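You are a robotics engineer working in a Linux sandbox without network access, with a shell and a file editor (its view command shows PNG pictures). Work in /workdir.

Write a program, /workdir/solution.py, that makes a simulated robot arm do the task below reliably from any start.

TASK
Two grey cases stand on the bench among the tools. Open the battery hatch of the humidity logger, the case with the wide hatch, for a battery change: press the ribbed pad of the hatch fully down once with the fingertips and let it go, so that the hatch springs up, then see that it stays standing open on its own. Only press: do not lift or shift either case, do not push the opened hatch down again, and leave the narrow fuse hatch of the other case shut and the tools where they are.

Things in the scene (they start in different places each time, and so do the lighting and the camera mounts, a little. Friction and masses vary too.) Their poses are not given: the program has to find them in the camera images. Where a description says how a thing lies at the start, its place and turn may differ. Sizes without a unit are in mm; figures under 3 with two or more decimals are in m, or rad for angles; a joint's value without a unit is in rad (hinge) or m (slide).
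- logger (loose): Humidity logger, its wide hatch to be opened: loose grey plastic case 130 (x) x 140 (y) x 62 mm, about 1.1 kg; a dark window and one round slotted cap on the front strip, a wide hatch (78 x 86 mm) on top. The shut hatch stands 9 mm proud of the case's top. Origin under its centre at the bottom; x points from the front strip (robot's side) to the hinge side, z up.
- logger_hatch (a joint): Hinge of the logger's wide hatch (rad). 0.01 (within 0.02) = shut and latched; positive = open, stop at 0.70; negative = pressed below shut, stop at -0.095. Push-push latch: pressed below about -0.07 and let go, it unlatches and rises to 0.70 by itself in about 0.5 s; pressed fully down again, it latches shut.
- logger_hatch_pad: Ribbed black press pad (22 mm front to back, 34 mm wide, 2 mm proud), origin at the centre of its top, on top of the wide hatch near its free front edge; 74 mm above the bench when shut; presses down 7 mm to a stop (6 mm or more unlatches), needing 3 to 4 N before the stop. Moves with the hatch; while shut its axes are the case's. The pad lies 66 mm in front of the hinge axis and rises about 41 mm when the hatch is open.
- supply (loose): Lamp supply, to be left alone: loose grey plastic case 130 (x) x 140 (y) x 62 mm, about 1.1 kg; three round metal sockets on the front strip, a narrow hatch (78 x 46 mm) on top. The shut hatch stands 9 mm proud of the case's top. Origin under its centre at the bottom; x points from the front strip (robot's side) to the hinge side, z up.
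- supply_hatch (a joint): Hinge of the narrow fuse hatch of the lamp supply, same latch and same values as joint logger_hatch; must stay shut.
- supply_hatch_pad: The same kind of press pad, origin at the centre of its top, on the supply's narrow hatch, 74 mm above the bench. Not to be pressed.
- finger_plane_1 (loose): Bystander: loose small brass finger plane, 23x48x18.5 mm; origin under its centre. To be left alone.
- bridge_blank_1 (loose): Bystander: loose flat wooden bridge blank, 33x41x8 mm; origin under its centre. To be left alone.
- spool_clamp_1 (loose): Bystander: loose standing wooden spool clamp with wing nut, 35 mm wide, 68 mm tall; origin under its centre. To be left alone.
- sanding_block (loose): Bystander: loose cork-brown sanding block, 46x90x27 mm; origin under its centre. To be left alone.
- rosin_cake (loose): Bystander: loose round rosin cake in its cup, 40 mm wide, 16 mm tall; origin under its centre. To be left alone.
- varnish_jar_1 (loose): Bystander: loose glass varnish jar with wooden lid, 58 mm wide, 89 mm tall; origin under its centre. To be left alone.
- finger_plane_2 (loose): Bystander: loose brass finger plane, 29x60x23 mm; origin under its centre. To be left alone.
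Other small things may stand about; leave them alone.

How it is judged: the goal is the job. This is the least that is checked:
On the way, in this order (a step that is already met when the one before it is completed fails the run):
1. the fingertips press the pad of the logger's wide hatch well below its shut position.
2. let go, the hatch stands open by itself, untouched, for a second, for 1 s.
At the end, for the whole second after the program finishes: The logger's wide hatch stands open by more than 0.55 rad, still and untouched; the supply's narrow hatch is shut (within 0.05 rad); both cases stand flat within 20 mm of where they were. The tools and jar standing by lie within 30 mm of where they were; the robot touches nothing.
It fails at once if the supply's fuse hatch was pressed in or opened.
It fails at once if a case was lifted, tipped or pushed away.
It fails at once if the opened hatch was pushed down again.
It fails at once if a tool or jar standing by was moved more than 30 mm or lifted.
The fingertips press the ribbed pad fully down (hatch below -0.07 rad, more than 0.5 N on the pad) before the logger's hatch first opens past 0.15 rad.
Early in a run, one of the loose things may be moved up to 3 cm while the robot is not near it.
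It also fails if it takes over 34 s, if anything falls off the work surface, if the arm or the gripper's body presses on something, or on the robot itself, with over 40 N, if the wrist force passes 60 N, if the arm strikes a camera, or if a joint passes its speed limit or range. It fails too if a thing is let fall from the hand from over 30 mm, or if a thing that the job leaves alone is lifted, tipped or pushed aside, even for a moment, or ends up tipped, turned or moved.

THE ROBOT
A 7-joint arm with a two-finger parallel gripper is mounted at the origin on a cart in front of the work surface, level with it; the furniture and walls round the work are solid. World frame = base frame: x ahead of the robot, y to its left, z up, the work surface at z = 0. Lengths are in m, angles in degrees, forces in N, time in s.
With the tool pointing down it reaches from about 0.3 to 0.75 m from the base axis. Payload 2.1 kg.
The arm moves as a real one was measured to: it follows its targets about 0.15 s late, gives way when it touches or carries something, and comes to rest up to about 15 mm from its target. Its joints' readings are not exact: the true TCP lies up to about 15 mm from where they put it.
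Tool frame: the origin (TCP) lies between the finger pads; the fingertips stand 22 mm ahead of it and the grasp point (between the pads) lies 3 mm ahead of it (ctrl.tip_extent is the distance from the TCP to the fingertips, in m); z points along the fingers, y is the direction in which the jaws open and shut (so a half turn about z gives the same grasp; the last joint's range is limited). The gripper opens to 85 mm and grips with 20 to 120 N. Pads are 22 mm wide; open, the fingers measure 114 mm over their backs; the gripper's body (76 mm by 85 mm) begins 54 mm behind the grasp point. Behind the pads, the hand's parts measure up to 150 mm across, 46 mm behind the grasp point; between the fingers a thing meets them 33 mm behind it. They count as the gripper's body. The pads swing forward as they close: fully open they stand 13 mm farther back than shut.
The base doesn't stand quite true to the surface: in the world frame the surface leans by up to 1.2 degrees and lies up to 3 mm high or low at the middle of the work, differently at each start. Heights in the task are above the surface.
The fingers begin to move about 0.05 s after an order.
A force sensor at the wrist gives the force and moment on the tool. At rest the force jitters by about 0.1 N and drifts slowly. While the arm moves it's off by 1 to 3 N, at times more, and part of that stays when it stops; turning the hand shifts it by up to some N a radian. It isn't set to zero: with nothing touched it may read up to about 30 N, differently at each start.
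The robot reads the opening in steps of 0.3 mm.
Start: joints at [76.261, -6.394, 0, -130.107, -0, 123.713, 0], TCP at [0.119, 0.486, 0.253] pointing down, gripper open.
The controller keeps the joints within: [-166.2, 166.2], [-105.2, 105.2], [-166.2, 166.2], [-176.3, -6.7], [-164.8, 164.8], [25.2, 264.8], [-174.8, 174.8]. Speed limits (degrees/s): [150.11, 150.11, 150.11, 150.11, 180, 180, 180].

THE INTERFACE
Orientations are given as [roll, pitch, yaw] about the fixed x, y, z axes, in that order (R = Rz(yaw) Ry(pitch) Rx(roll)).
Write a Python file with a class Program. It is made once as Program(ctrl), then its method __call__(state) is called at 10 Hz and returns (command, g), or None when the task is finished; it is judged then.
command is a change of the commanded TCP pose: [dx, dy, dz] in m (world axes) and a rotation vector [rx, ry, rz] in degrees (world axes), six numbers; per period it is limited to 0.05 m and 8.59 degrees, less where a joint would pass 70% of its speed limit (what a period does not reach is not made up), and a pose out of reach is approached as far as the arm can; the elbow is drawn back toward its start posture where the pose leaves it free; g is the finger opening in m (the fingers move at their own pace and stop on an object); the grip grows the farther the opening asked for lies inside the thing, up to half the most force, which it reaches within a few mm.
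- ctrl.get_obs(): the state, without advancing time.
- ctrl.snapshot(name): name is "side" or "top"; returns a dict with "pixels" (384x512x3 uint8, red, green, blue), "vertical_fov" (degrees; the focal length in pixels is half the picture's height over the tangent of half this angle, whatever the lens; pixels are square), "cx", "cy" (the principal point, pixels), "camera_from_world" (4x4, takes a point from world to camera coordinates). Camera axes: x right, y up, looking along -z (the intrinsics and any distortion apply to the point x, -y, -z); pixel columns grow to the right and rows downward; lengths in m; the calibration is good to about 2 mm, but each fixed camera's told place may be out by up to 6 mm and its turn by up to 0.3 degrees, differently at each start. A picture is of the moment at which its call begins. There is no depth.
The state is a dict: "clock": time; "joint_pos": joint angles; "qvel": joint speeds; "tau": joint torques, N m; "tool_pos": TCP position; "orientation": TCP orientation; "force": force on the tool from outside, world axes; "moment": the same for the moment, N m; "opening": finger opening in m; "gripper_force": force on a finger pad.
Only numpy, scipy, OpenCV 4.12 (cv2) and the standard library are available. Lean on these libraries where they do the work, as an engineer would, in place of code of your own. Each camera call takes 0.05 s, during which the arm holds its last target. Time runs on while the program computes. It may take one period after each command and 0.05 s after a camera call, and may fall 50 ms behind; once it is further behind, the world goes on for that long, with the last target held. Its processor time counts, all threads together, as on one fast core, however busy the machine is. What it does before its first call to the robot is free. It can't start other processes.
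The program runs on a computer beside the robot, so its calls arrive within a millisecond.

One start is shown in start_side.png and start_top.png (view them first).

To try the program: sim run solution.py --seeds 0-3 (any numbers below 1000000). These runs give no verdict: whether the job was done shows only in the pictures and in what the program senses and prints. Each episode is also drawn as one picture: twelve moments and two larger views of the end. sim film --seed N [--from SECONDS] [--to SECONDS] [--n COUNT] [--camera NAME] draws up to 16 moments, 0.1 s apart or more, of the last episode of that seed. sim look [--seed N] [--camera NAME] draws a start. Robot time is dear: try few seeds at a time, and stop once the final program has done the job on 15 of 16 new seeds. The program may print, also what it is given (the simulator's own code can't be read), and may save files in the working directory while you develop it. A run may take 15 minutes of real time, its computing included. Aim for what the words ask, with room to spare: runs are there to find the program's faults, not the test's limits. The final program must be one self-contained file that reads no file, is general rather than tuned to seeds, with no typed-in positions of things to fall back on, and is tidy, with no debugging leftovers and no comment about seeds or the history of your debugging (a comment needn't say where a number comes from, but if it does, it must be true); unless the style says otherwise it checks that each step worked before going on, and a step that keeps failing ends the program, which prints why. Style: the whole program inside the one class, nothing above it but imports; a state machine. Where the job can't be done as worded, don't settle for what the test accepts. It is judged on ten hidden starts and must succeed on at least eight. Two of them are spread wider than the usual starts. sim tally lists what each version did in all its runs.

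View /workdir/start_side.png

View /workdir/start_top.png

```bash
cd /workdir; ls -la; sim --help; sim run --help; sim look --help; sim film --help; python3 -c "import cv2,scipy,numpy;print(cv2.__version__,scipy.__version__,numpy.__version__)"; nproc
```

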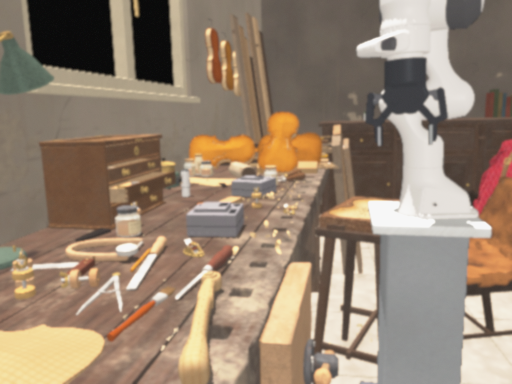

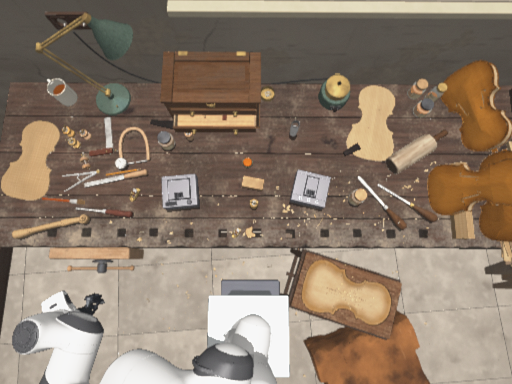

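```text
total 536
drwxr-xr-x  3 agent agent   4096 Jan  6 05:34 .
drwxr-xr-x 23 root  root    4096 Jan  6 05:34 ..
drwxr-xr-x  2 agent agent   4096 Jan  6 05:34 pics
-rw-r--r--  1 agent agent 249019 Jan  1  1970 start_side.png
-rw-r--r--  1 agent agent 285095 Jan  1  1970 start_top.png
usage: sim [-h] {run,look,film,tally} ...

positional arguments:
  {run,look,film,tally}

options:
  -h, --help            show this help message and exit
usage: sim run [-h] [--seeds SEEDS] [--film] program

positional arguments:
  program

options:
  -h, --help     show this help message and exit
  --seeds SEEDS
  --film
usage: sim look [-h] [--seed SEED] [--camera CAMERA]

options:
  -h, --help       show this help message and exit
  --seed SEED
  --camera CAMERA
usage: sim film [-h] [--seed SEED] [--from START] [--to STOP] [--n N]
                [--camera CAMERA]

options:
  -h, --help       show this help message and exit
  --seed SEED
  --from START
  --to STOP
  --n N
  --camera CAMERA
4.12.0 1.16.1 2.3.5
4
```

```bash
cd /workdir; sim tally; for s in 0 1; do sim look --seed $s; done; sim look --seed 2 --camera top; ls -la pics; python3 -c "
import cv2
for n,(x0,y0,x1,y1) in dict(top=(140,140,380,240),side=(160,150,320,260)).items():
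    im=cv2.imread(f'start_{n}.png'); cv2.imwrite(f'/tmp/{n}.png',cv2.resize(im[y0:y1,x0:x1],None,fx=6,fy=6,interpolation=cv2.INTER_CUBIC))
"
```

View /tmp/top.png

View /tmp/side.png

```text
no runs yet
picture: /workdir/pics/look_1.png
picture: /workdir/pics/look_2.png
picture: /workdir/pics/look_3.png
total 784
drwxr-xr-x 2 agent agent   4096 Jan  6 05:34 .
drwxr-xr-x 3 agent agent   4096 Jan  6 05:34 ..
-rw-r--r-- 1 agent agent 247019 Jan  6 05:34 look_1.png
-rw-r--r-- 1 agent agent 247715 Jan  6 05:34 look_2.png
-rw-r--r-- 1 agent agent 293048 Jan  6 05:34 look_3.png
```

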